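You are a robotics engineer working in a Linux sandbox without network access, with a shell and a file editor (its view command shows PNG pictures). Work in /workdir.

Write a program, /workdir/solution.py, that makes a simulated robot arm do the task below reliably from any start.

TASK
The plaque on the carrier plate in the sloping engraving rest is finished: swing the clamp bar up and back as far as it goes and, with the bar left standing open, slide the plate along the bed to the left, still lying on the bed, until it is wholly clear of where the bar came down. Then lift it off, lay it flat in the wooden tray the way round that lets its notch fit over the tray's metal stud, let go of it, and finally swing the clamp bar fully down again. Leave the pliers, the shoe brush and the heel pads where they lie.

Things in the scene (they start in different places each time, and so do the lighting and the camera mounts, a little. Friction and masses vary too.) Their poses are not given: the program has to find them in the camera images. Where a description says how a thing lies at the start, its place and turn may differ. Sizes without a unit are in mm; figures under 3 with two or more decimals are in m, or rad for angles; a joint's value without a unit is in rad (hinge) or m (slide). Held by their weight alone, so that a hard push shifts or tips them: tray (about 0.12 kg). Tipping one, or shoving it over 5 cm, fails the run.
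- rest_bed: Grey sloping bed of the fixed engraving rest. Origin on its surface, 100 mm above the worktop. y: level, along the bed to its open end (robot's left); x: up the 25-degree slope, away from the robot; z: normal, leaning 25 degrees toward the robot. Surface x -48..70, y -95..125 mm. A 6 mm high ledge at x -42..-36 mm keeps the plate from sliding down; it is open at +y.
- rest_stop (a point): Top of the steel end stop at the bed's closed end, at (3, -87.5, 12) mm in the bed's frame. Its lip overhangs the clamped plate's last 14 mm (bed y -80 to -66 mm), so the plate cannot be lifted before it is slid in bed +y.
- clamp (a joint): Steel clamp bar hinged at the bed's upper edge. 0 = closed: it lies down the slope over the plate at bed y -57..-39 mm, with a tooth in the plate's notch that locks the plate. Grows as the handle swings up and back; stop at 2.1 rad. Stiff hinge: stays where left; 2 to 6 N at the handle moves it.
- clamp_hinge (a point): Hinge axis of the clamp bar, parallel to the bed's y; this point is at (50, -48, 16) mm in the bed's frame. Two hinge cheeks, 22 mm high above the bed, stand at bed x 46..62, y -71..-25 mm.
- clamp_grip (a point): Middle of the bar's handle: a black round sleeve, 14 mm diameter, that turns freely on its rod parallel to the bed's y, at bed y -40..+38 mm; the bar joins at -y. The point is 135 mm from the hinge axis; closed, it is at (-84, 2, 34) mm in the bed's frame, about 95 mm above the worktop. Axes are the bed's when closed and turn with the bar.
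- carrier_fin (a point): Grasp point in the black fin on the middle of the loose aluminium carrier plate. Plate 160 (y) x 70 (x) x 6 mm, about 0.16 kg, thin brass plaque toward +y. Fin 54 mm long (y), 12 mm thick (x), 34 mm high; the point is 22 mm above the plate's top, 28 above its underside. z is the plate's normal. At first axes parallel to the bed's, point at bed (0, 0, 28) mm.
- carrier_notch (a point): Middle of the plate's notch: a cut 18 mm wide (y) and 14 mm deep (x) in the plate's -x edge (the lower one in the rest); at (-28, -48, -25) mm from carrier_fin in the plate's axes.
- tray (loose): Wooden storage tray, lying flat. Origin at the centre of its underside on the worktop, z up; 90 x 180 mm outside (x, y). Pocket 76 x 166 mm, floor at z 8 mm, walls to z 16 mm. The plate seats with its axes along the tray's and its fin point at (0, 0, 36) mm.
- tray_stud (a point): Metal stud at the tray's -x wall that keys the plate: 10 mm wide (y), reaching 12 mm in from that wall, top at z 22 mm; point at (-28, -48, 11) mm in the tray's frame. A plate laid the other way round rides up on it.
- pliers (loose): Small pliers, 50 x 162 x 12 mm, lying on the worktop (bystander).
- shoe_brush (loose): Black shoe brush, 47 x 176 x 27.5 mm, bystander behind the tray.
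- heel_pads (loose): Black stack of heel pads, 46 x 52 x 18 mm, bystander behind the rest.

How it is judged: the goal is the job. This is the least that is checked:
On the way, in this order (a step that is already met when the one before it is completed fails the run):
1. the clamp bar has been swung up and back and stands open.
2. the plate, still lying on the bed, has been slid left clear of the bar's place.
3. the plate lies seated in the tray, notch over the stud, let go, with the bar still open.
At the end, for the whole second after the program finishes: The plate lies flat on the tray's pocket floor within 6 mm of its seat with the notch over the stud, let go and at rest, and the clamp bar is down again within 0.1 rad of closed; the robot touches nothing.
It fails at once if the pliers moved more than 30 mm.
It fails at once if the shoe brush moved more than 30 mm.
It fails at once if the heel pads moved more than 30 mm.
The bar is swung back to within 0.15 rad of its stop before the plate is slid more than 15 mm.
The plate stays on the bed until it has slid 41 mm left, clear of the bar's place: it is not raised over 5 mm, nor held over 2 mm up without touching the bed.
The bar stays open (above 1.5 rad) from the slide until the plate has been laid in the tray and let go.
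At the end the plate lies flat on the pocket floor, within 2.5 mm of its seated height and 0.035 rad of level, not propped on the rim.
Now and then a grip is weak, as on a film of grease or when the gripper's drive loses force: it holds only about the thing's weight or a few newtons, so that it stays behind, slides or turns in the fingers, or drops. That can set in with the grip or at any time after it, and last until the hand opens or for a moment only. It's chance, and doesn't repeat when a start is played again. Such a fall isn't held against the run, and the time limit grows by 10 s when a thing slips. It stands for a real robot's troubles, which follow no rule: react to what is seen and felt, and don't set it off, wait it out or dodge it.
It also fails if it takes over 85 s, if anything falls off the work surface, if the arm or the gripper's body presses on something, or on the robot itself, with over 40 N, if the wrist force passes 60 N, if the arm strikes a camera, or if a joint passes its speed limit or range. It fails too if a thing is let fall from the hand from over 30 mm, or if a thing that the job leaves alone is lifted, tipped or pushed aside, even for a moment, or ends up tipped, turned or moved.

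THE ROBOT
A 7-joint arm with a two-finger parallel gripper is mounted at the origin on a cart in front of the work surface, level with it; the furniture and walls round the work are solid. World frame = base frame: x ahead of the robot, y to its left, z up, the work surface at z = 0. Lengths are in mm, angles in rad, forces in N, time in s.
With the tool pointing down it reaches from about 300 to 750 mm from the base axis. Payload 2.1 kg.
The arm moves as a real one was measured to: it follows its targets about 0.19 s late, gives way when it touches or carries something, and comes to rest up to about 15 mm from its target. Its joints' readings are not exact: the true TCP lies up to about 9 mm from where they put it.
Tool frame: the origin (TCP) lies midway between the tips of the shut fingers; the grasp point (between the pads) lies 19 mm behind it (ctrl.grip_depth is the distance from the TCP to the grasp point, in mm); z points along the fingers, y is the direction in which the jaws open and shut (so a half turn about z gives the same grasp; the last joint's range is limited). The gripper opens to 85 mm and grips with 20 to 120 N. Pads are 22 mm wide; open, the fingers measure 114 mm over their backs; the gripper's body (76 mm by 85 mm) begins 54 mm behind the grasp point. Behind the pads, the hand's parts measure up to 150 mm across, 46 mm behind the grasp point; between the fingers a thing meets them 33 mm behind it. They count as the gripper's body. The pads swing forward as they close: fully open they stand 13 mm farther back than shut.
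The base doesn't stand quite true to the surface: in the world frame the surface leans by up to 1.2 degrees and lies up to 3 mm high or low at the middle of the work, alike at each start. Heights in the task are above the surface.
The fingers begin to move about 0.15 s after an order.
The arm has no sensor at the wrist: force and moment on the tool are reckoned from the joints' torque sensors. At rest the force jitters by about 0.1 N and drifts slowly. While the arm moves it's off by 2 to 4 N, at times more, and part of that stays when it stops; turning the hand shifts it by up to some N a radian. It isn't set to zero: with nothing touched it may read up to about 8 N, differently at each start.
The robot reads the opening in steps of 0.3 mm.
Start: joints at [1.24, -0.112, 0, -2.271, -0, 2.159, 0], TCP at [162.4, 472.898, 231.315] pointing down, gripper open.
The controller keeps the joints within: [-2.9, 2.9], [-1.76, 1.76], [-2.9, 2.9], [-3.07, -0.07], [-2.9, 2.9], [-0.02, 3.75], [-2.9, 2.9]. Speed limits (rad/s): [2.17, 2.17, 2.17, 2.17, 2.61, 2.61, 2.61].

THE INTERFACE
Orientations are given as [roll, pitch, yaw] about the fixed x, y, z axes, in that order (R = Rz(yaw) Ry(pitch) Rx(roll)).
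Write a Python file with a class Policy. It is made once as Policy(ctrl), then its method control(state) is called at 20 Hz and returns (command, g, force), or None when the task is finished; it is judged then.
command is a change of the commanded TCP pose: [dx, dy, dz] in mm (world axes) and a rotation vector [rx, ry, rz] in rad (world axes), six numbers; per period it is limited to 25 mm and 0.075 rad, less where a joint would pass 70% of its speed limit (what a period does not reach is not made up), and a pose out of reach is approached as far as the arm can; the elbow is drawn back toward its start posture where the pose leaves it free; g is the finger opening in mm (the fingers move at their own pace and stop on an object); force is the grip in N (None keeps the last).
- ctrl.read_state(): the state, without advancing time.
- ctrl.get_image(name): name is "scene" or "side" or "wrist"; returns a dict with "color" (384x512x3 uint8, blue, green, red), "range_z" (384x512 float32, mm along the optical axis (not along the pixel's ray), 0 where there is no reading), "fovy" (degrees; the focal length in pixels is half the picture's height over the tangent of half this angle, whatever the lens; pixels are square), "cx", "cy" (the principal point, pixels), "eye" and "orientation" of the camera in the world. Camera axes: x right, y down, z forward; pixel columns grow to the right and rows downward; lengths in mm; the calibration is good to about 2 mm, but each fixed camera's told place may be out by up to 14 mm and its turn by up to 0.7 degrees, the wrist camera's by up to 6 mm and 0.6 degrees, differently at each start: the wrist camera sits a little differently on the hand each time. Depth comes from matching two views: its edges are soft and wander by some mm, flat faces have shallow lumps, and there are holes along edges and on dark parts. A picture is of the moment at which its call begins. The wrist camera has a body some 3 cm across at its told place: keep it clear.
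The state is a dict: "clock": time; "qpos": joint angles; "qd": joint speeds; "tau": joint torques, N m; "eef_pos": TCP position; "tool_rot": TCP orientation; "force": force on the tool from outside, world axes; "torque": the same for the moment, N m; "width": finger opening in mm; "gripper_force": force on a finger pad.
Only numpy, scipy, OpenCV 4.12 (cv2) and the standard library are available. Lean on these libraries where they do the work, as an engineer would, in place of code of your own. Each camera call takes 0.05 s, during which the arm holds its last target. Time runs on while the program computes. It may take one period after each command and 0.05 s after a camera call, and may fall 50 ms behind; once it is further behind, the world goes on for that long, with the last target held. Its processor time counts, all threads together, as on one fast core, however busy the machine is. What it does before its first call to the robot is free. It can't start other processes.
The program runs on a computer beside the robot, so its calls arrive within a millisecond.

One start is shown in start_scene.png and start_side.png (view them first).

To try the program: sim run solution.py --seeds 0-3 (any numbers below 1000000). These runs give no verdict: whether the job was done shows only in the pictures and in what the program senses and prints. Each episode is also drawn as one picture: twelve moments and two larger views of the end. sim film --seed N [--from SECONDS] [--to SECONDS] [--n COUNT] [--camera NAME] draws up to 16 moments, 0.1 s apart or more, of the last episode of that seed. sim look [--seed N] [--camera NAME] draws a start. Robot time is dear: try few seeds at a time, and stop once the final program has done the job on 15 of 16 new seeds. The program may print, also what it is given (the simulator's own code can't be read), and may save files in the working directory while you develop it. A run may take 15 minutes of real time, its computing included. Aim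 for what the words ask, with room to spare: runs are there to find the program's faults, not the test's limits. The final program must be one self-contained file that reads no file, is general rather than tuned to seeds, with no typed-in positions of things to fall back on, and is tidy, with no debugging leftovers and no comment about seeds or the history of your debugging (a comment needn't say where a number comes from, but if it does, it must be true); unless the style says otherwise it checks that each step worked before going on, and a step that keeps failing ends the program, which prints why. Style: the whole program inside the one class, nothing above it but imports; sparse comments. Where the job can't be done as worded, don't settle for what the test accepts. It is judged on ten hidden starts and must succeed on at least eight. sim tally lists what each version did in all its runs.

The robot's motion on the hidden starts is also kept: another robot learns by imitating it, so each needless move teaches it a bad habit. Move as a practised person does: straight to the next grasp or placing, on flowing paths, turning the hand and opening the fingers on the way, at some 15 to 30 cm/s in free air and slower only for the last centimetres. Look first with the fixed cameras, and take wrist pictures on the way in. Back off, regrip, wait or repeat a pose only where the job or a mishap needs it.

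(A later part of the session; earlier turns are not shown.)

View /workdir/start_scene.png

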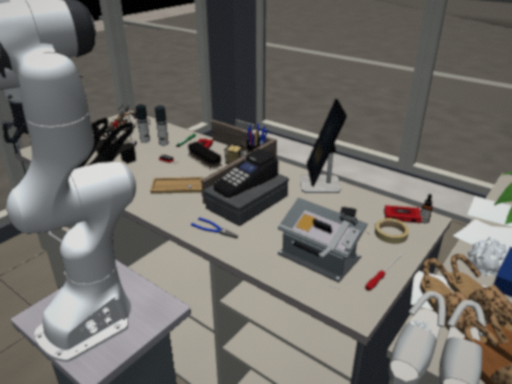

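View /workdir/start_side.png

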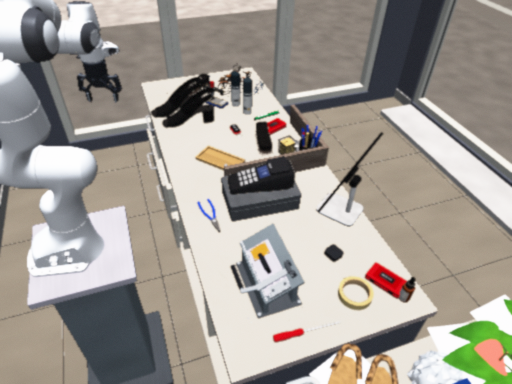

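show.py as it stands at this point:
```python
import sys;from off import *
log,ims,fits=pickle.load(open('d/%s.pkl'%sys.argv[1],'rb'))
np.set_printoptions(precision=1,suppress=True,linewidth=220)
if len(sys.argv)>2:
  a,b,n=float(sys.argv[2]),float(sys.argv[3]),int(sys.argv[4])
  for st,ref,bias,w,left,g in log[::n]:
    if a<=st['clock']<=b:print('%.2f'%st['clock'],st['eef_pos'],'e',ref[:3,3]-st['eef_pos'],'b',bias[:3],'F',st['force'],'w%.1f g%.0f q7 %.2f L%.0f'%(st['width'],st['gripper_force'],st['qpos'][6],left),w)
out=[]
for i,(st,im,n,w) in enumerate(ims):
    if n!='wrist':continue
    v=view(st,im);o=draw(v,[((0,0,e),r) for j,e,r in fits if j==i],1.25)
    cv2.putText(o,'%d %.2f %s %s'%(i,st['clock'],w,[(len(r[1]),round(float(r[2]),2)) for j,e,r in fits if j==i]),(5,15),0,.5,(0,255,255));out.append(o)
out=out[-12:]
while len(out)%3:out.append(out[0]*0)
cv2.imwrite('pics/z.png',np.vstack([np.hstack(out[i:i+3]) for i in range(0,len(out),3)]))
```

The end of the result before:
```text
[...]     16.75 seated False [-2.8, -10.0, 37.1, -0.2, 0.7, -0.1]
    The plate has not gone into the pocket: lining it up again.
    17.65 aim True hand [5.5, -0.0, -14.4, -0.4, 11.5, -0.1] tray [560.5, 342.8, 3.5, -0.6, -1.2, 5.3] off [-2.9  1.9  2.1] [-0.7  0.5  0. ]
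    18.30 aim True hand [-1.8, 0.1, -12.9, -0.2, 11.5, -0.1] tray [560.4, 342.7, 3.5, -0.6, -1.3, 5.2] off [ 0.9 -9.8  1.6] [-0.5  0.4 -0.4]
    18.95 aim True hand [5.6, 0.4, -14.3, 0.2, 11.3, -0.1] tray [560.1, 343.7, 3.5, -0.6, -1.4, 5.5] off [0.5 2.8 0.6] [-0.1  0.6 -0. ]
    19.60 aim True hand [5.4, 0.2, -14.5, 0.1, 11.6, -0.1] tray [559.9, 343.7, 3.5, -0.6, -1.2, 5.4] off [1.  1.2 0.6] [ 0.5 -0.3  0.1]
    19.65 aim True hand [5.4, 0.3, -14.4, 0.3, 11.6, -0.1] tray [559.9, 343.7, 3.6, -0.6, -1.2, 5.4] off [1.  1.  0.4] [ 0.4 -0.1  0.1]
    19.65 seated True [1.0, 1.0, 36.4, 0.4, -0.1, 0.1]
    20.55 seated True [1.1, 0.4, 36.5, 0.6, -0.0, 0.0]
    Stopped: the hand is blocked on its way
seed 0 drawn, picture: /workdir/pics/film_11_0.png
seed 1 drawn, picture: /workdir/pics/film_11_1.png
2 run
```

```bash
cd /workdir; python3 show.py 8e9c 8.8 29 2 | cut -c1-170; cp pics/z.png pics/z0.png
```

```bash
cd /workdir; python3 show.py 241f 13.5 29 2| cut -c1-170
```

View /workdir/pics/z.png

```text
8.85 [ 549.3 -224.6  194.8] e [ 29.   -7.8 -46.5] b [-4.1 -1.4 -0.8] F [-1.3  2.9 -1.7] w41.9 g0 q7 -2.04 L25 move_plate/arrive/until
8.95 [ 554.1 -224.9  177.9] e [ 27.7  -8.4 -36.7] b [-2.3 -2.1 -1.6] F [-2.1  0.  -2.2] w41.9 g0 q7 -2.09 L17 move_plate/arrive/until
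9.05 [ 560.4 -224.7  160.8] e [ 24.   -9.2 -24.9] b [ 1.5 -3.9 -3.6] F [-1.5  1.1 -4.8] w41.9 g0 q7 -2.12 L11 move_plate/arrive/until
9.15 [ 567.4 -225.1  147.5] e [ 19.6  -9.4 -17. ] b [ 4.6 -5.9 -4.1] F [ 0.6  3.3 -3. ] w41.9 g0 q7 -2.14 L5 move_plate/arrive/until
9.25 [ 574.6 -226.9  138.6] e [ 14.2  -8.  -11.6] b [ 6.  -7.4 -3.6] F [-0.1  1.9 -2. ] w41.9 g0 q7 -2.15 L1 move_plate/arrive/until
9.35 [ 581.  -229.9  132.7] e [ 8.2 -5.1 -6.5] b [ 6.9 -8.3 -3.5] F [ 2.5  2.7 -3.4] w41.9 g0 q7 -2.16 L0 move_plate/arrive/until
9.45 [ 585.7 -233.1  128.6] e [ 3.5 -1.9 -2.4] b [ 7.4 -8.4 -3.8] F [-0.5  1.8 -3.7] w41.9 g0 q7 -2.16 L0 move_plate/arrive/until
9.55 [ 588.5 -235.7  126.4] e [ 0.7  0.7 -0.2] b [ 7.4 -8.4 -3.8] F [ 0.5  1.2 -4. ] w41.9 g0 q7 -2.17 L0 move_plate/grip/until
9.65 [ 589.9 -236.9  125.7] e [-0.8  2.   0.4] b [ 7.4 -8.4 -3.8] F [-0.3  0.4 -3.2] w41.9 g0 q7 -2.17 L0 move_plate/grip/until
9.75 [ 590.5 -237.   125.9] e [-1.4  2.   0.2] b [ 7.4 -8.4 -3.8] F [-0.2 -0.1 -3.3] w28.8 g0 q7 -2.17 L0 move_plate/grip/until
9.85 [ 590.9 -236.8  126.2] e [-1.7  1.8 -0. ] b [ 7.4 -8.4 -3.8] F [-0.8  0.5 -3. ] w13.6 g0 q7 -2.17 L0 move_plate/grip/pause/until
9.95 [ 591.4 -236.9  126.9] e [-2.2  2.  -0.7] b [ 7.4 -8.4 -3.8] F [-1.5 -0.4  0.4] w10.7 g60 q7 -2.17 L0 move_plate/grip/pause/until
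10.05 [ 591.3 -237.   126.8] e [ 1.5  0.3 -2.8] b [ 7.4 -8.4 -3.8] F [-2.1 -0.1  0.1] w10.7 g60 q7 -2.17 L56 move_plate/slide/slide/until
10.15 [ 591.3 -237.1  126.9] e [ 3.6  8.9 -4.3] b [ 7.4 -8.4 -3.8] F [-1.5  0.5  0.1] w10.7 g60 q7 -2.17 L47 move_plate/slide/slide/until
10.25 [ 591.5 -237.   126.9] e [ 5.4 19.6 -4.6] b [ 7.4 -8.4 -3.8] F [-3.2 -0.7  1.2] w10.7 g60 q7 -2.17 L36 move_plate/slide/slide/until
10.35 [ 592.5 -235.7  127.2] e [ 6.4 29.1 -5.2] b [ 7.3 -8.  -3.9] F [-3.7 -1.4  1.7] w10.7 g60 q7 -2.16 L25 move_plate/slide/slide/until
10.45 [ 595.4 -230.8  128.1] e [ 5.3 35.1 -6.4] b [ 7.1 -6.2 -4.2] F [-4.2  0.8  1.6] w10.7 g60 q7 -2.14 L14 move_plate/slide/slide/until
10.55 [ 600.4 -221.7  129.5] e [ 2.  35.5 -8. ] b [ 6.2 -4.2 -4.9] F [-7.3  0.3  7.1] w10.7 g61 q7 -2.11 L4 move_plate/slide/slide/until
10.65 [ 604.9 -210.3  130.5] e [-1.8 27.6 -9.1] b [ 4.4 -2.1 -6. ] F [-6.7 -1.   8.2] w10.7 g62 q7 -2.06 L0 move_plate/slide/slide/until
10.75 [ 607.  -198.3  130.3] e [-3.8 16.  -9. ] b [ 2.2  0.2 -7.3] F [-6.3  0.6  6.9] w10.7 g61 q7 -2.02 L0 move_plate/slide/slide/until
10.85 [ 608.4 -188.3  130.1] e [-5.3  6.  -8.8] b [ 0.1  1.1 -8.5] F [-5.1  1.9  8. ] w10.7 g61 q7 -1.99 L0 move_plate/slide/slide/until
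11.00 [ 607.8 -182.2  129.4] e [-1.  -2.4  7.7] b [ 0.1  1.1 -8.5] F [-2.4  2.1  4.5] w10.7 g61 q7 -1.98 L832 move_plate/carry/until
11.10 [ 607.6 -182.1  129.6] e [-3.9 -1.9 20. ] b [ 0.1  1.1 -8.5] F [-1.8  1.1 -1.7] w10.7 g60 q7 -1.98 L819 move_plate/carry/until
11.20 [ 607.7 -182.1  130.1] e [-8.7 -0.4 38.4] b [ 0.1  0.9 -8.1] F [ 0.   1.2 -6.8] w10.7 g59 q7 -1.98 L800 move_plate/carry/until
11.30 [ 608.6 -181.6  133.6] e [-16.5   5.3  58.1] b [-0.1  0.6 -7.3] F [-1.2  1.5 -7.8] w10.7 g59 q7 -1.97 L774 move_plate/carry/until
11.40 [ 609.  -180.4  144.4] e [-24.6  17.6  66.2] b [-0.7  0.4 -6.2] F [ 0.6  1.9 -7.6] w10.7 g59 q7 -1.94 L750 move_plate/carry/until
11.50 [ 606.9 -178.1  163.8] e [-30.4  35.6  58.5] b [-1.5  0.2 -5. ] F [ 0.7  0.8 -6.5] w10.7 g59 q7 -1.89 L725 move_plate/carry/until
11.60 [ 602.3 -169.7  188.1] e [-33.   51.7  38.5] b [-2.6  0.1 -3.9] F [ 0.   0.2 -3.2] w10.7 g59 q7 -1.82 L699 move_plate/carry/until
11.70 [ 594.7 -153.3  209.4] e [-31.7  60.6  17.4] b [-3.6  0.1 -3.3] F [ 2.1  0.1 -3.8] w10.7 g59 q7 -1.73 L673 move_plate/carry/until
11.80 [ 585.  -129.3  222. ] e [-28.4  61.7   4.8] b [-4.4  0.  -3. ] F [ 2.5  1.4 -4.2] w10.7 g59 q7 -1.64 L647 move_plate/carry/until
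11.90 [ 574.6 -100.8  225.6] e [-24.3  58.5   1.2] b [-5.  -0.2 -3. ] F [ 2.8  0.8 -4.3] w10.7 g59 q7 -1.53 L621 move_plate/carry/until
12.00 [564.5 -71.8 223.9] e [-20.6  54.7   2.8] b [-5.3 -0.8 -2.8] F [ 0.5  0.5 -5.7] w10.7 g59 q7 -1.42 L595 move_plate/carry/until
12.10 [555.4 -44.3 221.3] e [-17.9  52.4   5.5] b [-5.5 -1.5 -2.5] F [ 0.3  1.3 -4.4] w10.7 g59 q7 -1.32 L569 move_plate/carry/until
12.20 [547.2 -19.  219.9] e [-16.   52.3   6.9] b [-5.5 -2.2 -2. ] F [ 0.3  2.5 -4.5] w10.7 g59 q7 -1.22 L543 move_plate/carry/until
12.30 [538.8   4.9 219.3] e [-14.   53.6   7.5] b [-5.4 -2.9 -1.5] F [ 0.7  2.  -5.2] w10.7 g59 q7 -1.12 L517 move_plate/carry/until
12.40 [529.4  28.7 218.8] e [-11.   55.1   8. ] b [-5.1 -3.4 -0.9] F [-0.   1.1 -6.7] w10.7 g59 q7 -1.03 L491 move_plate/carry/until
12.50 [521.   52.5 219.4] e [-8.9 56.5  7.4] b [-4.6 -3.8 -0.4] F [ 3.4  1.7 -4.5] w10.7 g59 q7 -0.94 L465 move_plate/carry/until
12.60 [513.7  75.8 221.1] e [-8.  58.3  5.7] b [-4.1 -4.2 -0. ] F [ 2.1  1.9 -4.9] w10.7 g59 q7 -0.86 L439 move_plate/carry/until
12.70 [506.5  98.  224.4] e [-7.2 61.3  2.4] b [-3.5 -4.3  0.1] F [ 2.   1.7 -4.6] w10.7 g59 q7 -0.77 L413 move_plate/carry/until
12.80 [500.  120.  227.8] e [-7.  64.5 -1.1] b [-2.9 -4.2  0.1] F [ 3.6  2.  -5.5] w10.7 g59 q7 -0.68 L387 move_plate/carry/until
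12.90 [493.9 143.3 229.9] e [-7.3 66.5 -3.2] b [-2.3 -4.  -0.1] F [ 1.4  0.  -4.9] w10.7 g59 q7 -0.61 L361 move_plate/carry/until
13.00 [488.3 167.5 230.7] e [-8.  67.5 -3.9] b [-1.8 -3.7 -0.4] F [ 3.2  2.2 -3.4] w10.7 g59 q7 -0.53 L335 move_plate/carry/until
13.10 [483.  192.2 230.6] e [-9.1 68.  -3.8] b [-1.3 -3.4 -0.6] F [ 2.3  2.  -5.4] w10.7 g59 q7 -0.46 L309 move_plate/carry/until
13.20 [478.  217.1 230.1] e [-10.4  68.3  -3.3] b [-0.9 -3.  -0.9] F [ 2.5 -0.3 -4.4] w10.7 g59 q7 -0.39 L283 move_plate/carry/until
13.30 [472.9 242.2 229.4] e [-11.7  68.4  -3.2] b [-0.6 -2.6 -1.1] F [ 2.2 -0.4 -4.5] w10.7 g59 q7 -0.32 L257 move_plate/carry/until
13.40 [467.7 267.5 228.9] e [-15.7  80.1  -9.6] b [-0.4 -2.1 -1.3] F [ 0.   1.5 -4.5] w10.7 g59 q7 -0.25 L218 move_plate/carry/until
13.55 [459.9 304.  227.4] e [-13.3  66.  -19. ] b [-0.3 -1.7 -1.3] F [ 3.2  1.1 -5. ] w10.7 g59 q7 -0.16 L192 move_plate/carry/until
13.65 [454.4 327.2 224.2] e [-12.1  61.5 -32.8] b [-0.1 -1.5 -1.4] F [ 2.3 -1.6 -5.4] w10.7 g59 q7 -0.10 L166 move_plate/carry/until
13.75 [446.7 352.9 216.5] e [ -7.2  49.1 -47.2] b [-0.  -1.1 -1.5] F [ 5.6  1.2 -3.6] w10.7 g59 q7 -0.04 L140 move_plate/carry/until
13.85 [437.3 374.7 203.3] e [  1.1  34.7 -58.8] b [ 0.4 -0.7 -1.7] F [ 2.   2.5 -0.5] w10.7 g59 q7 0.01 L114 move_plate/carry/until
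13.95 [431.4 391.2 184.6] e [  6.9  21.1 -65.8] b [ 1.1 -0.4 -1.9] F [-0.2  2.4 -2.4] w10.7 g59 q7 0.05 L88 move_plate/carry/until
14.05 [429.6 401.7 160.7] e [  9.2  11.  -63.6] b [ 1.8 -0.  -2.2] F [ 2.7  2.9 -3.1] w10.7 g59 q7 0.08 L67 move_plate/carry/until
14.20 [431.2 407.2 120.7] e [  8.3   5.6 -43.9] b [ 3.1  0.8 -2.5] F [ 2.1  1.2 -5.6] w10.7 g59 q7 0.11 L46 move_plate/seat/until
14.30 [432.8 407.1  98.3] e [  6.9   5.8 -27.3] b [ 4.2  1.9 -2.8] F [ 2.1  0.6 -4.8] w10.7 g59 q7 0.12 L41 move_plate/seat/until
14.40 [435.  406.7  81. ] e [  5.    6.2 -14.6] b [ 5.1  3.3 -1.6] F [ 3.9 -1.3 -4.4] w10.7 g59 q7 0.13 L36 move_plate/seat/until
14.50 [436.6 407.2  70.4] e [ 3.4  5.6 -8.4] b [ 5.8  4.9 -0.9] F [ 2.9  0.7 -4.1] w10.7 g59 q7 0.13 L32 move_plate/seat/until
14.60 [438.2 409.   65.8] e [  3.3   0.1 -14.3] b [ 6.   5.6 -0.2] F [ 2.7 -0.6 -5.5] w10.7 g59 q7 0.13 L25 move_plate/seat/until
14.75 [439.5 412.3  63.5] e [  2.5  -4.3 -16.8] b [ 6.1  5.6 -0.9] F [ 2.5  0.8 -5.4] w10.7 g59 q7 0.13 L21 move_plate/seat/until
14.85 [440.7 412.5  60.8] e [  1.5  -4.9 -14.6] b [ 6.   5.6 -1.5] F [ 2.9  0.7 -4.3] w10.7 g59 q7 0.13 L21 move_plate/seat/until
14.95 [442.1 411.2  55.6] e [ 0.1 -3.9 -9.6] b [ 5.9  4.2 -4.3] F [ 3.2  1.3 -4.5] w10.7 g59 q7 0.13 L21 move_plate/seat/until
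15.05 [443.2 409.7  50.6] e [-1.  -2.4 -4.6] b [ 5.5  3.8 -5.3] F [ 2.3  0.3 -3.4] w10.7 g59 q7 0.13 L21 move_plate/seat/until
15.15 [444.3 408.3  47. ] e [-2.  -1.1 -1.1] b [ 4.8  3.9 -4.6] F [ 0.9  0.2 -3.8] w10.7 g59 q7 0.13 L21 move_plate/seat/until
15.25 [445.  407.6  45. ] e [-2.6 -0.5  0.7] b [ 3.3  3.8 -4.2] F [ 2.2  0.1 -3.3] w10.7 g59 q7 0.13 L21 move_plate/seat/until
15.40 [445.3 407.7  44.5] e [-2.9 -0.7  1.2] b [ 2.6  3.7 -3.7] F [ 2.  -0.2 -3.8] w10.7 g59 q7 0.13 L21 move_plate/seat/until
15.50 [445.3 408.   44.3] e [-2.8 -1.   1.3] b [ 2.   3.4 -3.3] F [ 1.6 -0.3 -3.9] w10.7 g59 q7 0.13 L21 move_plate/seat/until
15.60 [445.1 408.2  44.1] e [-2.7 -1.2  1.6] b [ 1.1  3.  -2.9] F [ 2.1 -0.6 -4. ] w10.7 g59 q7 0.13 L21 move_plate/seat/until
15.70 [445.  408.2  43.8] e [-2.5 -1.2  1.8] b [ 0.4  2.7 -2.3] F [ 3.4  0.4 -3.9] w10.7 g59 q7 0.12 L21 move_plate/seat/until
15.80 [444.8 408.2  43.5] e [-2.4 -1.2  2.1] b [-0.1  2.4 -1.7] F [ 3.3  0.7 -4.7] w10.7 g59 q7 0.11 L21 move_plate/seat/until
15.90 [444.6 408.2  43.2] e [-2.3 -1.2  2.4] b [-1.2  1.7 -0.4] F [ 2.6  1.  -4.3] w10.7 g59 q7 0.10 L21 move_plate/seat/until
16.05 [444.4 408.5  42.8] e [-2.  -1.4  2.8] b [-1.6  1.4  0.3] F [ 2.7  1.4 -4.2] w10.7 g59 q7 0.10 L21 move_plate/seat/until
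16.15 [444.1 408.7  42.8] e [-1.8 -1.6  2.8] b [-1.9  1.   0.9] F [ 2.6  1.5 -4.7] w10.7 g59 q7 0.09 L21 move_plate/seat/until
16.25 [443.9 408.9  43.3] e [-1.6 -1.8  2.3] b [-2.4  0.4  1.6] F [ 2.7  1.3 -3.9] w10.7 g59 q7 0.09 L21 move_plate/seat/until
16.35 [443.8 408.7  44. ] e [-1.4 -1.6  1.7] b [-2.8 -0.   1.9] F [ 1.5  1.1 -3.7] w10.7 g59 q7 0.09 L21 move_plate/seat/until
16.45 [443.5 408.4  44.7] e [-1.1 -1.3  0.9] b [-3.  -0.3  2.1] F [ 2.7  1.5 -4.7] w10.7 g59 q7 0.08 L21 move_plate/seat/until
16.55 [443.  407.9  45.4] e [-0.6 -0.8 -4.2] b [-3.2 -0.5  2.1] F [ 3.4  2.  -4.8] w10.7 g59 q7 0.08 L16 move_plate/seat/until
16.65 [442.7 407.4  45.5] e [-0.  -0.3 -8.9] b [-3.2 -0.5  2.1] F [ 3.   2.4 -4.9] w10.7 g59 q7 0.08 L12 move_plate/seat/until
16.75 [442.2 406.7  44.4] e [  0.5   0.3 -12.2] b [-3.2 -0.3  1.9] F [ 2.6  2.6 -5.3] w10.7 g59 q7 0.08 L7 move_plate/seat/until
16.85 [441.4 405.4  42.4] e [  1.4   1.6 -14.1] b [-2.8  0.2  0.7] F [ 3.2  2.1 -4.6] w10.7 g59 q7 0.07 L4 move_plate/seat/until
16.95 [440.5 404.2  40. ] e [  2.4   2.7 -14. ] b [-2.1  1.1 -1. ] F [ 3.5 -0.4 -5.3] w10.7 g59 q7 0.07 L1 move_plate/seat/until
17.05 [440.  403.7  36.7] e [  2.9   3.3 -12.1] b [-1.3  2.  -3. ] F [ 3.5  1.  -2.7] w10.7 g59 q7 0.07 L0 move_plate/seat/until
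17.15 [440.  403.9  33.2] e [-0.1  0.   3.3] b [-0.9  2.4 -3.8] F [3.2 1.2 4.7] w10.7 g60 q7 0.07 L58 move_plate/seat/until
17.30 [440.5 404.4  33.1] e [-0.8 -0.4 11.1] b [-0.9  2.4 -3.8] F [ 3.3  0.9 -4. ] w10.7 g59 q7 0.06 L50 move_plate/seat/until
17.40 [440.2 404.5  32.9] e [-0.8 -0.3 19.2] b [-0.9  2.4 -3.8] F [ 2.6 -0.8 -4.8] w10.7 g59 q7 0.06 L42 move_plate/seat/until
17.50 [440.7 405.5  35. ] e [-1.1 -0.8 23.2] b [-1.1  2.  -2.3] F [ 2.3 -2.4 -6.5] w10.7 g59 q7 0.06 L35 move_plate/seat/until
17.60 [442.4 407.5  40.3] e [-0.8 -0.3 11.2] b [-2.1  0.8  0.4] F [ 1.1  0.2 -8.5] w10.7 g59 q7 0.06 L27 move_plate/seat/until
17.70 [444.7 410.   47.5] e [-2.7 -2.6 -1.9] b [-3.7 -0.9  2.5] F [ 1.8  2.  -4.9] w10.7 g59 q7 0.05 L21 move_plate/seat/until
17.80 [445.9 411.3  51.5] e [-3.9 -3.8 -5.9] b [-5.  -2.2  3.1] F [ 1.6  2.9 -3.6] w10.7 g59 q7 0.05 L21 move_plate/seat/pause/until
17.90 [445.  410.4  50.6] e [-3.  -3.  -5.1] b [-5.6 -2.6  1.4] F [ 2.7  2.8 -5.6] w10.7 g59 q7 0.05 L21 move_plate/seat/pause/until
18.00 [443.2 408.7  48.8] e [-1.3 -1.4 -3. ] b [-5.6 -2.7  0.6] F [ 3.4  1.8 -3. ] w10.7 g59 q7 0.05 L21 move_plate/seat/until
18.15 [441.5 406.9  46.9] e [ 0.5  0.3 -5.6] b [-5.4 -2.5  0.5] F [ 4.7  2.1 -3.6] w10.7 g59 q7 0.05 L16 move_plate/seat/until
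18.25 [440.3 405.5  46.3] e [ 1.8  1.7 -9.4] b [-4.8 -1.8  0.1] F [ 2.8  0.9 -4.6] w10.7 g59 q7 0.04 L12 move_plate/seat/until
18.35 [439.7 404.6  45.5] e [  2.5   2.4 -13.1] b [-4.2 -1.1 -0.2] F [ 3.7 -0.1 -4.5] w10.7 g59 q7 0.04 L7 move_plate/seat/until
18.45 [439.  403.8  43.3] e [  3.4   3.2 -15.3] b [-3.4 -0.2 -1.6] F [ 3.7 -0.1 -2.7] w10.7 g59 q7 0.04 L3 move_plate/seat/until
18.55 [438.  402.8  39.8] e [-0.1  0.   3.3] b [-2.8  0.4 -2.4] F [3.3 0.2 6.9] w10.7 g61 q7 0.04 L64 move_plate/seat/until
18.70 [438.5 403.5  38.6] e [-0.9 -0.6 12.1] b [-2.8  0.4 -2.4] F [ 3.2  0.8 -4.5] w10.7 g59 q7 0.04 L57 move_plate/seat/until
18.80 [438.3 403.2  38. ] e [-0.9 -0.3 20.7] b [-2.8  0.4 -2.4] F [ 1.9  0.9 -5.2] w10.7 g59 q7 0.04 L49 move_plate/seat/until
18.90 [438.4 403.5  40.8] e [-0.8 -0.  24.1] b [-3.   0.1 -0.6] F [ 4.2 -0.5 -6.1] w10.7 g59 q7 0.04 L41 move_plate/seat/until
19.00 [438.6 403.8  46.9] e [ 1.2  1.8 11. ] b [-3.4 -0.1  2.1] F [ 3.  -0.6 -6.1] w10.7 g59 q7 0.03 L34 move_plate/seat/until
19.10 [439.3 404.6  54.9] e [ 2.2  2.7 -4.4] b [-3.9 -0.5  3.8] F [ 3.9  1.2 -3.9] w10.7 g59 q7 0.03 L26 move_plate/seat/until
19.20 [440.5 406.   59.5] e [  1.3   1.3 -13.8] b [-4.4 -0.9  4. ] F [ 2.4  2.5 -4.2] w10.7 g59 q7 0.03 L21 move_plate/seat/until
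19.30 [440.1 406.   58.8] e [  1.7   1.3 -13.1] b [-3.9 -0.5  1.9] F [ 2.2  2.2 -5.4] w10.7 g59 q7 0.03 L21 move_plate/seat/pause/until
19.40 [439.3 405.2  56.4] e [  2.5   2.1 -10.7] b [-2.9  0.4 -1.2] F [ 2.   0.9 -5.7] w10.7 g59 q7 0.03 L21 move_plate/seat/pause/until
19.50 [438.4 404.1  53.5] e [ 3.   2.7 -7.5] b [-1.   2.3 -3.5] F [ 3.6  1.9 -4.6] w10.7 g59 q7 0.03 L21 move_plate/seat/until
19.65 [437.2 402.5  49.2] e [ 4.1  4.2 -3.1] b [ 0.2  3.6 -4. ] F [ 4.2  3.1 -2.5] w10.7 g59 q7 0.03 L21 move_plate/seat/until
19.75 [436.5 402.3  47.4] e [ 4.8  4.3 -1.3] b [ 1.5  4.7 -4.2] F [ 3.5  2.3 -2.8] w10.7 g59 q7 0.03 L21 move_plate/seat/until
19.85 [437.1 403.   46.7] e [ 4.1  3.6 -0.6] b [ 2.7  5.7 -4.3] F [ 3.1  1.5 -3.3] w10.7 g59 q7 0.02 L21 move_plate/seat/until
19.95 [438.4 404.   46.7] e [ 2.8  2.6 -0.5] b [ 3.3  6.3 -4.6] F [ 2.7  1.4 -3.2] w10.7 g59 q7 0.02 L21 move_plate/seat/until
20.05 [439.6 404.9  46.8] e [ 1.6  1.7 -0.7] b [ 3.6  6.6 -4.7] F [ 2.9  2.3 -3. ] w10.7 g59 q7 0.01 L21 move_plate/seat/until
20.15 [440.5 405.6  46.8] e [ 0.9  0.9 -5.3] b [ 3.7  6.9 -5. ] F [ 3.1  2.6 -3.3] w10.7 g59 q7 0.01 L17 move_plate/seat/until
20.30 [441.2 406.1  46.4] e [ 0.3  0.3 -9.5] b [ 3.6  7.  -5. ] F [ 2.8  1.8 -3.4] w10.7 g59 q7 0.01 L12 move_plate/seat/until
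20.40 [441.6 406.6  44.7] e [  0.1  -0.3 -12.3] b [ 3.5  6.9 -4.6] F [ 3.3  0.6 -2.7] w10.7 g59 q7 0.01 L8 move_plate/seat/until
20.50 [441.6 406.8  40.7] e [  0.2  -0.5 -12.7] b [ 3.5  6.8 -5.4] F [ 4.8  0.8 -4.3] w10.7 g59 q7 0.01 L3 move_plate/seat/until
20.60 [441.3 406.5  35.5] e [ 0.5 -0.3 -9.7] b [ 3.6  6.8 -5.7] F [ 4.4  1.7 -3.7] w10.7 g59 q7 0.01 L1 move_plate/seat/until
20.70 [441.1 406.1  30.1] e [ 0.7  0.1 -5.2] b [ 3.8  6.9 -5.3] F [ 4.2  1.5 -4.7] w10.7 g59 q7 0.01 L0 move_plate/seat/until
20.85 [442.1 406.8  27.3] e [-0.6 -0.5 -2.6] b [ 3.8  6.9 -5.3] F [ 2.9  1.  -2.7] w10.7 g59 q7 0.01 L0 move_plate/leave_tray/let_go/until
20.95 [442.3 407.   27. ] e [-0.9 -0.7 -2.2] b [ 3.8  6.9 -5.3] F [ 2.4  1.4 -3.4] w10.7 g59 q7 0.01 L0 move_plate/leave_tray/let_go/until
21.05 [442.5 407.3  26.9] e [0.  0.  1.9] b [ 3.8  6.9 -5.3] F [ 2.   1.  -2.1] w24.1 g0 q7 0.01 L898 move_plate/leave_tray/until
21.15 [442.6 407.7  27.1] e [-0.1 -0.4  7.4] b [ 3.8  6.9 -5.3] F [ 2.1  0.7 -2. ] w39.0 g0 q7 0.01 L892 move_plate/leave_tray/until
21.25 [443.5 408.9  28.1] e [-1.  -1.5 19.2] b [ 3.8  6.9 -5.3] F [ 2.1  0.8 -1.3] w41.9 g0 q7 0.01 L879 move_plate/leave_tray/until
21.35 [445.7 411.   30.5] e [-3.3 -3.7 36.3] b [ 3.2  6.2 -5.3] F [ 1.9  1.2 -1.7] w41.9 g0 q7 0.01 L860 move_plate/leave_tray/until
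21.45 [448.9 413.6  36.4] e [-6.4 -6.3 55.5] b [ 2.6  5.6 -5. ] F [ 1.9  3.4 -5.5] w41.9 g0 q7 0.00 L835 move_plate/leave_tray/until
21.55 [450.8 414.7  49.1] e [-7.6 -9.6 81.7] b [ 1.7  4.8 -4.2] F [ 4.1  1.5 -5.9] w41.9 g0 q7 0.00 L796 return_to_bar/arrive/until
21.70 [452.9 415.4  82.7] e [ -8.1 -15.3  73.6] b [ 1.   4.3 -3.6] F [ 2.9  1.1 -3.4] w41.9 g0 q7 -0.00 L770 return_to_bar/arrive/until
21.80 [453.2 413.9 109.7] e [ -5.6 -22.7  70.8] b [ 0.4  3.8 -3.4] F [ 3.5  1.9 -3.4] w41.9 g0 q7 -0.01 L744 return_to_bar/arrive/until
21.90 [454.  410.1 140. ] e [ -2.2 -32.   62.5] b [-0.3  3.3 -3.2] F [ 3.2  1.7 -2.8] w41.9 g0 q7 -0.02 L718 return_to_bar/arrive/until
22.00 [455.5 402.8 169.1] e [  1.9 -42.   51.8] b [-1.   2.9 -3.2] F [ 2.7  1.5 -3.1] w41.9 g0 q7 -0.05 L692 return_to_bar/arrive/until
22.10 [457.6 391.5 194.3] e [  6.3 -51.2  41.1] b [-1.6  2.5 -3.4] F [ 1.8  1.3 -2.8] w41.9 g0 q7 -0.08 L666 return_to_bar/arrive/until
22.20 [462.2 376.4 215.5] e [  9.  -58.7  30.3] b [-2.1  2.  -3.6] F [ 1.3  3.3 -4.1] w41.9 g0 q7 -0.12 L640 return_to_bar/arrive/until
22.30 [469.4 357.7 232.3] e [  9.5 -63.8  20.5] b [-2.7  1.6 -3.8] F [ 4.1  1.7 -1.7] w41.9 g0 q7 -0.18 L614 return_to_bar/arrive/until
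22.40 [477.4 335.8 244.1] e [  9.3 -66.3  12.9] b [-3.3  1.1 -4. ] F [ 1.7  3.5 -2. ] w41.9 g0 q7 -0.24 L588 return_to_bar/arrive/until
22.50 [485.2 312.1 251.5] e [  9.4 -67.2   8.9] b [-4.   0.7 -4.2] F [ 3.4  2.  -2.6] w41.9 g0 q7 -0.31 L562 return_to_bar/arrive/until
22.60 [492.5 287.  255.7] e [  9.9 -66.6   8.1] b [-4.7  0.3 -4.2] F [ 1.6  2.2 -2.8] w41.9 g0 q7 -0.38 L536 return_to_bar/arrive/until
22.70 [498.9 260.7 258.5] e [ 11.4 -64.9   8.7] b [-5.3  0.1 -4.2] F [ 3.9  1.9 -4.6] w41.9 g0 q7 -0.45 L510 return_to_bar/arrive/until
22.80 [504.7 234.6 261.3] e [ 13.4 -63.4   9.3] b [-5.7 -0.  -4.1] F [ 2.8  5.1 -2.8] w41.9 g0 q7 -0.52 L484 return_to_bar/arrive/until
22.90 [510.2 208.8 264.6] e [ 15.8 -62.1   9.4] b [-6.  -0.1 -4.1] F [ 2.4  2.6 -2.5] w41.9 g0 q7 -0.59 L458 return_to_bar/arrive/until
23.00 [516.2 183.4 268.4] e [ 17.8 -61.2   8.9] b [-6.1 -0.1 -4. ] F [ 1.   0.1 -0.6] w41.9 g0 q7 -0.66 L432 return_to_bar/arrive/until
23.10 [523.1 158.5 272.4] e [ 18.7 -60.8   8.3] b [-6.2 -0.1 -4. ] F [ 1.5  2.2 -2.5] w41.9 g0 q7 -0.74 L406 return_to_bar/arrive/until
23.20 [530.3 133.7 275.9] e [ 19.4 -60.6   8.2] b [-6.2 -0.  -4.1] F [-1.5  4.1 -2.1] w41.9 g0 q7 -0.82 L380 return_to_bar/arrive/until
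23.30 [537.5 109.  279.3] e [ 20.  -60.5   8.2] b [-6.2  0.1 -4.1] F [ 2.4  3.2 -2.3] w41.9 g0 q7 -0.89 L354 return_to_bar/arrive/until
23.40 [544.8  84.4 282.4] e [ 20.6 -60.4   8.4] b [-6.1  0.1 -4.1] F [ 1.5  2.5 -3.5] w41.9 g0 q7 -0.97 L328 return_to_bar/arrive/until
23.50 [552.1  59.5 285.6] e [ 21.3 -60.1   8.7] b [-6.   0.2 -4.1] F [ 0.3  2.1 -3.3] w41.9 g0 q7 -1.05 L302 return_to_bar/arrive/until
23.60 [558.5  34.2 287.9] e [ 22.7 -59.3   9.7] b [-5.8  0.3 -4. ] F [ 1.5  0.9 -4.9] w41.9 g0 q7 -1.13 L276 return_to_bar/arrive/until
23.70 [563.7   8.6 290.2] e [ 25.4 -58.2  10.8] b [-5.5  0.5 -3.8] F [ 0.2  2.5 -2.8] w41.9 g0 q7 -1.20 L250 return_to_bar/arrive/until
23.80 [568.1 -16.9 294.3] e [ 28.8 -57.3  10.1] b [-4.9  0.8 -3.7] F [-0.1  2.1 -4.3] w41.9 g0 q7 -1.27 L224 return_to_bar/arrive/until
23.90 [572.9 -40.9 299.7] e [ 32.  -57.8   8.1] b [-4.1  1.1 -3.7] F [-0.3  3.2 -4.5] w41.9 g0 q7 -1.35 L198 return_to_bar/arrive/until
24.00 [579.1 -64.2 304.9] e [ 33.6 -59.1   6.3] b [-3.1  1.2 -3.9] F [-0.2  1.3 -3.6] w41.9 g0 q7 -1.42 L172 return_to_bar/arrive/until
24.10 [587.2 -87.6 309.2] e [ 33.4 -60.2   5.3] b [-2.2  1.3 -4.1] F [ 0.9  3.1 -2.2] w41.9 g0 q7 -1.49 L146 return_to_bar/arrive/until
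24.20 [ 596.6 -111.2  312.7] e [ 31.8 -61.1   5.3] b [-1.4  1.3 -4.3] F [ 0.3  1.6 -2.9] w41.9 g0 q7 -1.55 L120 return_to_bar/arrive/until
24.30 [ 606.9 -135.4  315.5] e [ 29.4 -61.5   5.9] b [-0.7  1.3 -4.5] F [-0.8  1.5 -3.6] w41.9 g0 q7 -1.61 L94 return_to_bar/arrive/until
24.40 [ 616.2 -159.6  317.9] e [ 27.5 -58.5   3.5] b [-0.1  1.3 -4.6] F [-0.7  1.9 -2.5] w41.9 g0 q7 -1.66 L71 return_to_bar/arrive/until
24.50 [ 624.6 -183.6  320.5] e [ 25.5 -48.4  -6.9] b [ 0.6  1.2 -4.7] F [-1.5  3.7 -3.9] w41.9 g0 q7 -1.71 L54 return_to_bar/arrive/until
24.60 [ 632.6 -206.2  321.8] e [ 23.1 -33.2 -23.3] b [ 1.5  0.9 -4.6] F [-0.1  2.9 -1.8] w41.9 g0 q7 -1.76 L36 return_to_bar/arrive/until
24.70 [ 640.  -224.8  318.1] e [ 18.7 -16.3 -32.2] b [ 2.5  0.7 -4.5] F [-1.3  1.7 -1.7] w41.9 g0 q7 -1.80 L23 return_to_bar/arrive/until
24.80 [ 645.4 -235.6  306.6] e [ 14.8  -6.  -27.6] b [ 3.8  0.6 -4.5] F [ 0.1  2.5 -1.2] w41.9 g0 q7 -1.82 L16 return_to_bar/arrive/until
24.90 [ 649.1 -238.6  291.3] e [ 12.4  -3.3 -18.2] b [ 5.8  0.1 -4.6] F [-0.9  0.9 -2.6] w41.9 g0 q7 -1.83 L10 return_to_bar/arrive/until
25.00 [ 653.4 -238.1  278.9] e [  9.3  -4.1 -11.2] b [ 7.2 -0.8 -3.6] F [ 1.9  0.8 -3.6] w41.9 g0 q7 -1.83 L4 return_to_bar/arrive/until
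25.10 [ 658.  -237.3  271. ] e [ 5.3 -5.1 -6.2] b [ 7.5 -2.  -2. ] F [-0.1  2.6 -3.9] w41.9 g0 q7 -1.83 L1 return_to_bar/arrive/until
25.20 [ 661.5 -237.8  266.5] e [ 2.1 -4.8 -2.8] b [ 7.4 -3.2 -1.2] F [-0.7  2.9 -4.5] w41.9 g0 q7 -1.83 L0 return_to_bar/arrive/until
25.30 [ 663.3 -239.3  264.6] e [ 0.3 -3.2 -0.9] b [ 7.3 -3.8 -1.2] F [-0.9  2.7 -3.4] w41.9 g0 q7 -1.83 L0 return_to_bar/arrive/until
25.40 [ 664.  -241.3  264.6] e [-0.5 -1.3 -0.9] b [ 7.3 -3.8 -1.2] F [ 1.3  1.7 -2.8] w41.9 g0 q7 -1.83 L0 swing_bar/grip/until
25.50 [ 664.5 -242.9  264.7] e [-0.9  0.3 -1. ] b [ 7.3 -3.8 -1.2] F [ 0.2  2.3 -1.9] w41.9 g0 q7 -1.83 L0 swing_bar/grip/until
25.60 [ 664.8 -243.2  264.5] e [-1.3  0.7 -0.8] b [ 7.3 -3.8 -1.2] F [ 0.4  1.8 -2. ] w28.8 g0 q7 -1.83 L0 swing_bar/grip/until
25.70 [ 665.5 -242.9  264.4] e [-2.   0.3 -0.7] b [ 7.3 -3.8 -1.2] F [ 2.2  0.4 -0.1] w13.6 g3 q7 -1.83 L0 swing_bar/grip/pause/until
25.80 [ 666.  -242.9  264.5] e [-2.4  0.3 -0.8] b [ 7.3 -3.8 -1.2] F [-2.4  2.   1.1] w12.1 g62 q7 -1.83 L0 swing_bar/grip/pause/until
25.90 [ 666.2 -243.   264.5] e [-3.3  0.6  0.6] b [ 7.3 -3.8 -1.2] F [-2.7  2.3  0.7] w12.1 g62 q7 -1.83 L314 swing_bar/until
26.00 [ 666.4 -243.   264.5] e [-13.    2.4   1.8] b [ 7.3 -3.8 -1.2] F [-2.4  2.5  1.1] w12.1 g62 q7 -1.83 L305 swing_bar/until
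26.10 [ 666.5 -243.1  264.7] e [-28.5   5.2   2.3] b [ 7.3 -3.8 -1.2] F [-1.2  2.7 -0.1] w12.1 g62 q7 -1.83 L289 swing_bar/until
26.20 [ 665.9 -242.9  264.7] e [-44.6   8.    0.9] b [ 7.3 -3.8 -1.2] F [ 3.1  0.8 -1.7] w12.1 g62 q7 -1.83 L272 swing_bar/until
26.30 [ 662.5 -242.2  265.3] e [-57.6  10.1  -3.2] b [ 7.3 -3.8 -1.2] F [ 4.5  1.2 -3.2] w12.1 g62 q7 -1.83 L255 swing_bar/until
26.40 [ 653.1 -240.3  266.7] e [-64.   10.9 -10.1] b [ 7.3 -3.8 -1.2] F [ 2.6  1.6 -1.4] w12.1 g62 q7 -1.83 L238 swing_bar/until
26.50 [ 639.2 -237.4  267.3] e [-65.1  10.5 -18.3] b [ 7.3 -3.8 -1.2] F [2.4 2.7 0.9] w12.1 g62 q7 -1.83 L221 swing_bar/until
26.60 [ 623.2 -234.2  266.2] e [-63.1   9.6 -26.5] b [ 7.3 -3.8 -1.2] F [ 2.6  1.3 -0. ] w12.1 g63 q7 -1.84 L204 swing_bar/until
26.70 [ 606.9 -231.   263. ] e [-59.6   8.3 -34.4] b [ 7.3 -3.8 -1.2] F [1.4 3.7 3.2] w12.1 g63 q7 -1.84 L187 swing_bar/until
26.80 [ 590.9 -227.7  257.7] e [-54.8   6.7 -41.7] b [ 7.3 -3.8 -1.2] F [1.8 3.4 6.3] w12.1 g63 q7 -1.84 L170 swing_bar/until
26.90 [ 575.2 -224.5  250. ] e [-48.8   4.9 -47.9] b [ 7.3 -3.8 -1.2] F [-1.8  3.8  7.2] w12.1 g63 q7 -1.85 L153 swing_bar/until
27.00 [ 559.8 -221.5  239.7] e [-41.2   2.8 -52.7] b [ 7.3 -3.8 -1.2] F [-4.   6.6  9.3] w12.1 g63 q7 -1.86 L136 swing_bar/until
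27.10 [ 544.7 -218.5  226.2] e [-32.    0.5 -55.1] b [ 7.3 -3.8 -1.2] F [-3.4  5.9  7.2] w12.1 g63 q7 -1.86 L119 swing_bar/until
27.20 [ 530.7 -215.8  209.2] e [-22.   -1.9 -54.5] b [ 7.3 -3.8 -1.2] F [-7.2  6.9  5.9] w12.1 g63 q7 -1.87 L102 swing_bar/until
27.30 [ 519.6 -213.8  190.1] e [-12.6  -4.1 -52.4] b [ 7.3 -3.8 -1.2] F [-2.9  4.5 -0.6] w12.1 g63 q7 -1.88 L85 swing_bar/until
27.40 [ 512.4 -212.4  171.4] e [ -5.2  -6.  -50.6] b [ 7.3 -3.8 -1.2] F [-1.5  6.3  1.2] w12.1 g63 q7 -1.89 L68 swing_bar/until
27.50 [ 508.3 -211.7  153.1] e [  1.   -7.5 -48.1] b [ 7.3 -3.8 -1.2] F [-3.   6.1  0.1] w12.1 g63 q7 -1.90 L52 swing_bar/until
27.60 [ 506.8 -211.4  135.5] e [  4.8  -8.4 -40. ] b [ 7.3 -3.8 -1.2] F [-3.3  6.4 -1.3] w12.1 g62 q7 -1.92 L42 swing_bar/until
27.70 [ 507.3 -211.6  118.8] e [  5.6  -8.6 -27.9] b [ 7.3 -3.8 -1.2] F [-1.4  4.7 -1.6] w12.1 g62 q7 -1.93 L37 swing_bar/until
27.80 [ 509.2 -212.   105.5] e [  4.9  -8.5 -18.3] b [ 7.3 -3.8 -1.2] F [-2.3  3.  -1. ] w12.1 g62 q7 -1.94 L33 swing_bar/until
27.90 [ 511.1 -212.5   97. ] e [  4.3  -8.4 -13.6] b [ 7.3 -3.8 -1.2] F [-1.2  5.7 -1.4] w12.1 g62 q7 -1.95 L29 swing_bar/until
28.00 [ 512.5 -212.8   92.2] e [  4.4  -8.4 -12.5] b [ 7.3 -3.8 -1.2] F [-2.9  4.3 -1.1] w12.1 g62 q7 -1.95 L25 swing_bar/until
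28.10 [ 513.4 -213.    89.1] e [  5.   -8.6 -13.1] b [ 7.3 -3.8 -1.2] F [-3.5  5.4  3.7] w12.1 g63 q7 -1.95 L21 swing_bar/until
28.25 [ 513.7 -213.1   88.9] e [-0.  0. -0.] b [ 7.3 -3.8 -1.2] F [-8.8  7.5  7.6] w12.1 g64 q7 -1.95 L21 let_go/until
28.35 [ 513.8 -212.9   89.3] e [-0.  -0.1 -0.4] b [ 7.3 -3.8 -1.2] F [-7.   4.8  2.2] w12.1 g63 q7 -1.96 L21 let_go/until
28.45 [ 514.7 -213.1   90. ] e [-1.5  0.2  2.6] b [ 7.3 -3.8 -1.2] F [ 0.3  2.5 -3.6] w25.2 g0 q7 -1.96 L67 arrive/until
28.55 [ 516.5 -213.2   91.4] e [-5.4  0.7 10.8] b [ 7.3 -3.8 -1.2] F [ 0.5  0.8 -3.1] w40.3 g0 q7 -1.96 L57 arrive/until
28.65 [ 518.2 -213.7   92.8] e [-10.5   1.8  25. ] b [ 6.7 -3.7 -1.5] F [ 2.5  2.8 -3.4] w41.9 g0 q7 -1.96 L41 arrive/until
28.75 [ 519.6 -214.8   96.6] e [-15.1   3.4  35.5] b [ 5.6 -3.4 -1.6] F [ 1.4  3.3 -3.5] w41.9 g0 q7 -1.96 L26 arrive/until
28.85 [ 519.4 -214.6  105.5] e [-16.7   3.4  34.7] b [ 4.1 -3.  -0.9] F [-0.2  3.5 -5.6] w41.9 g0 q7 -1.96 L18 arrive/until
28.95 [ 518.7 -213.7  119.5] e [-17.2   2.7  26.5] b [ 1.1 -2.6  0.7] F [ 0.8  0.8 -3.1] w41.9 g0 q7 -1.96 L12 arrive/until
```

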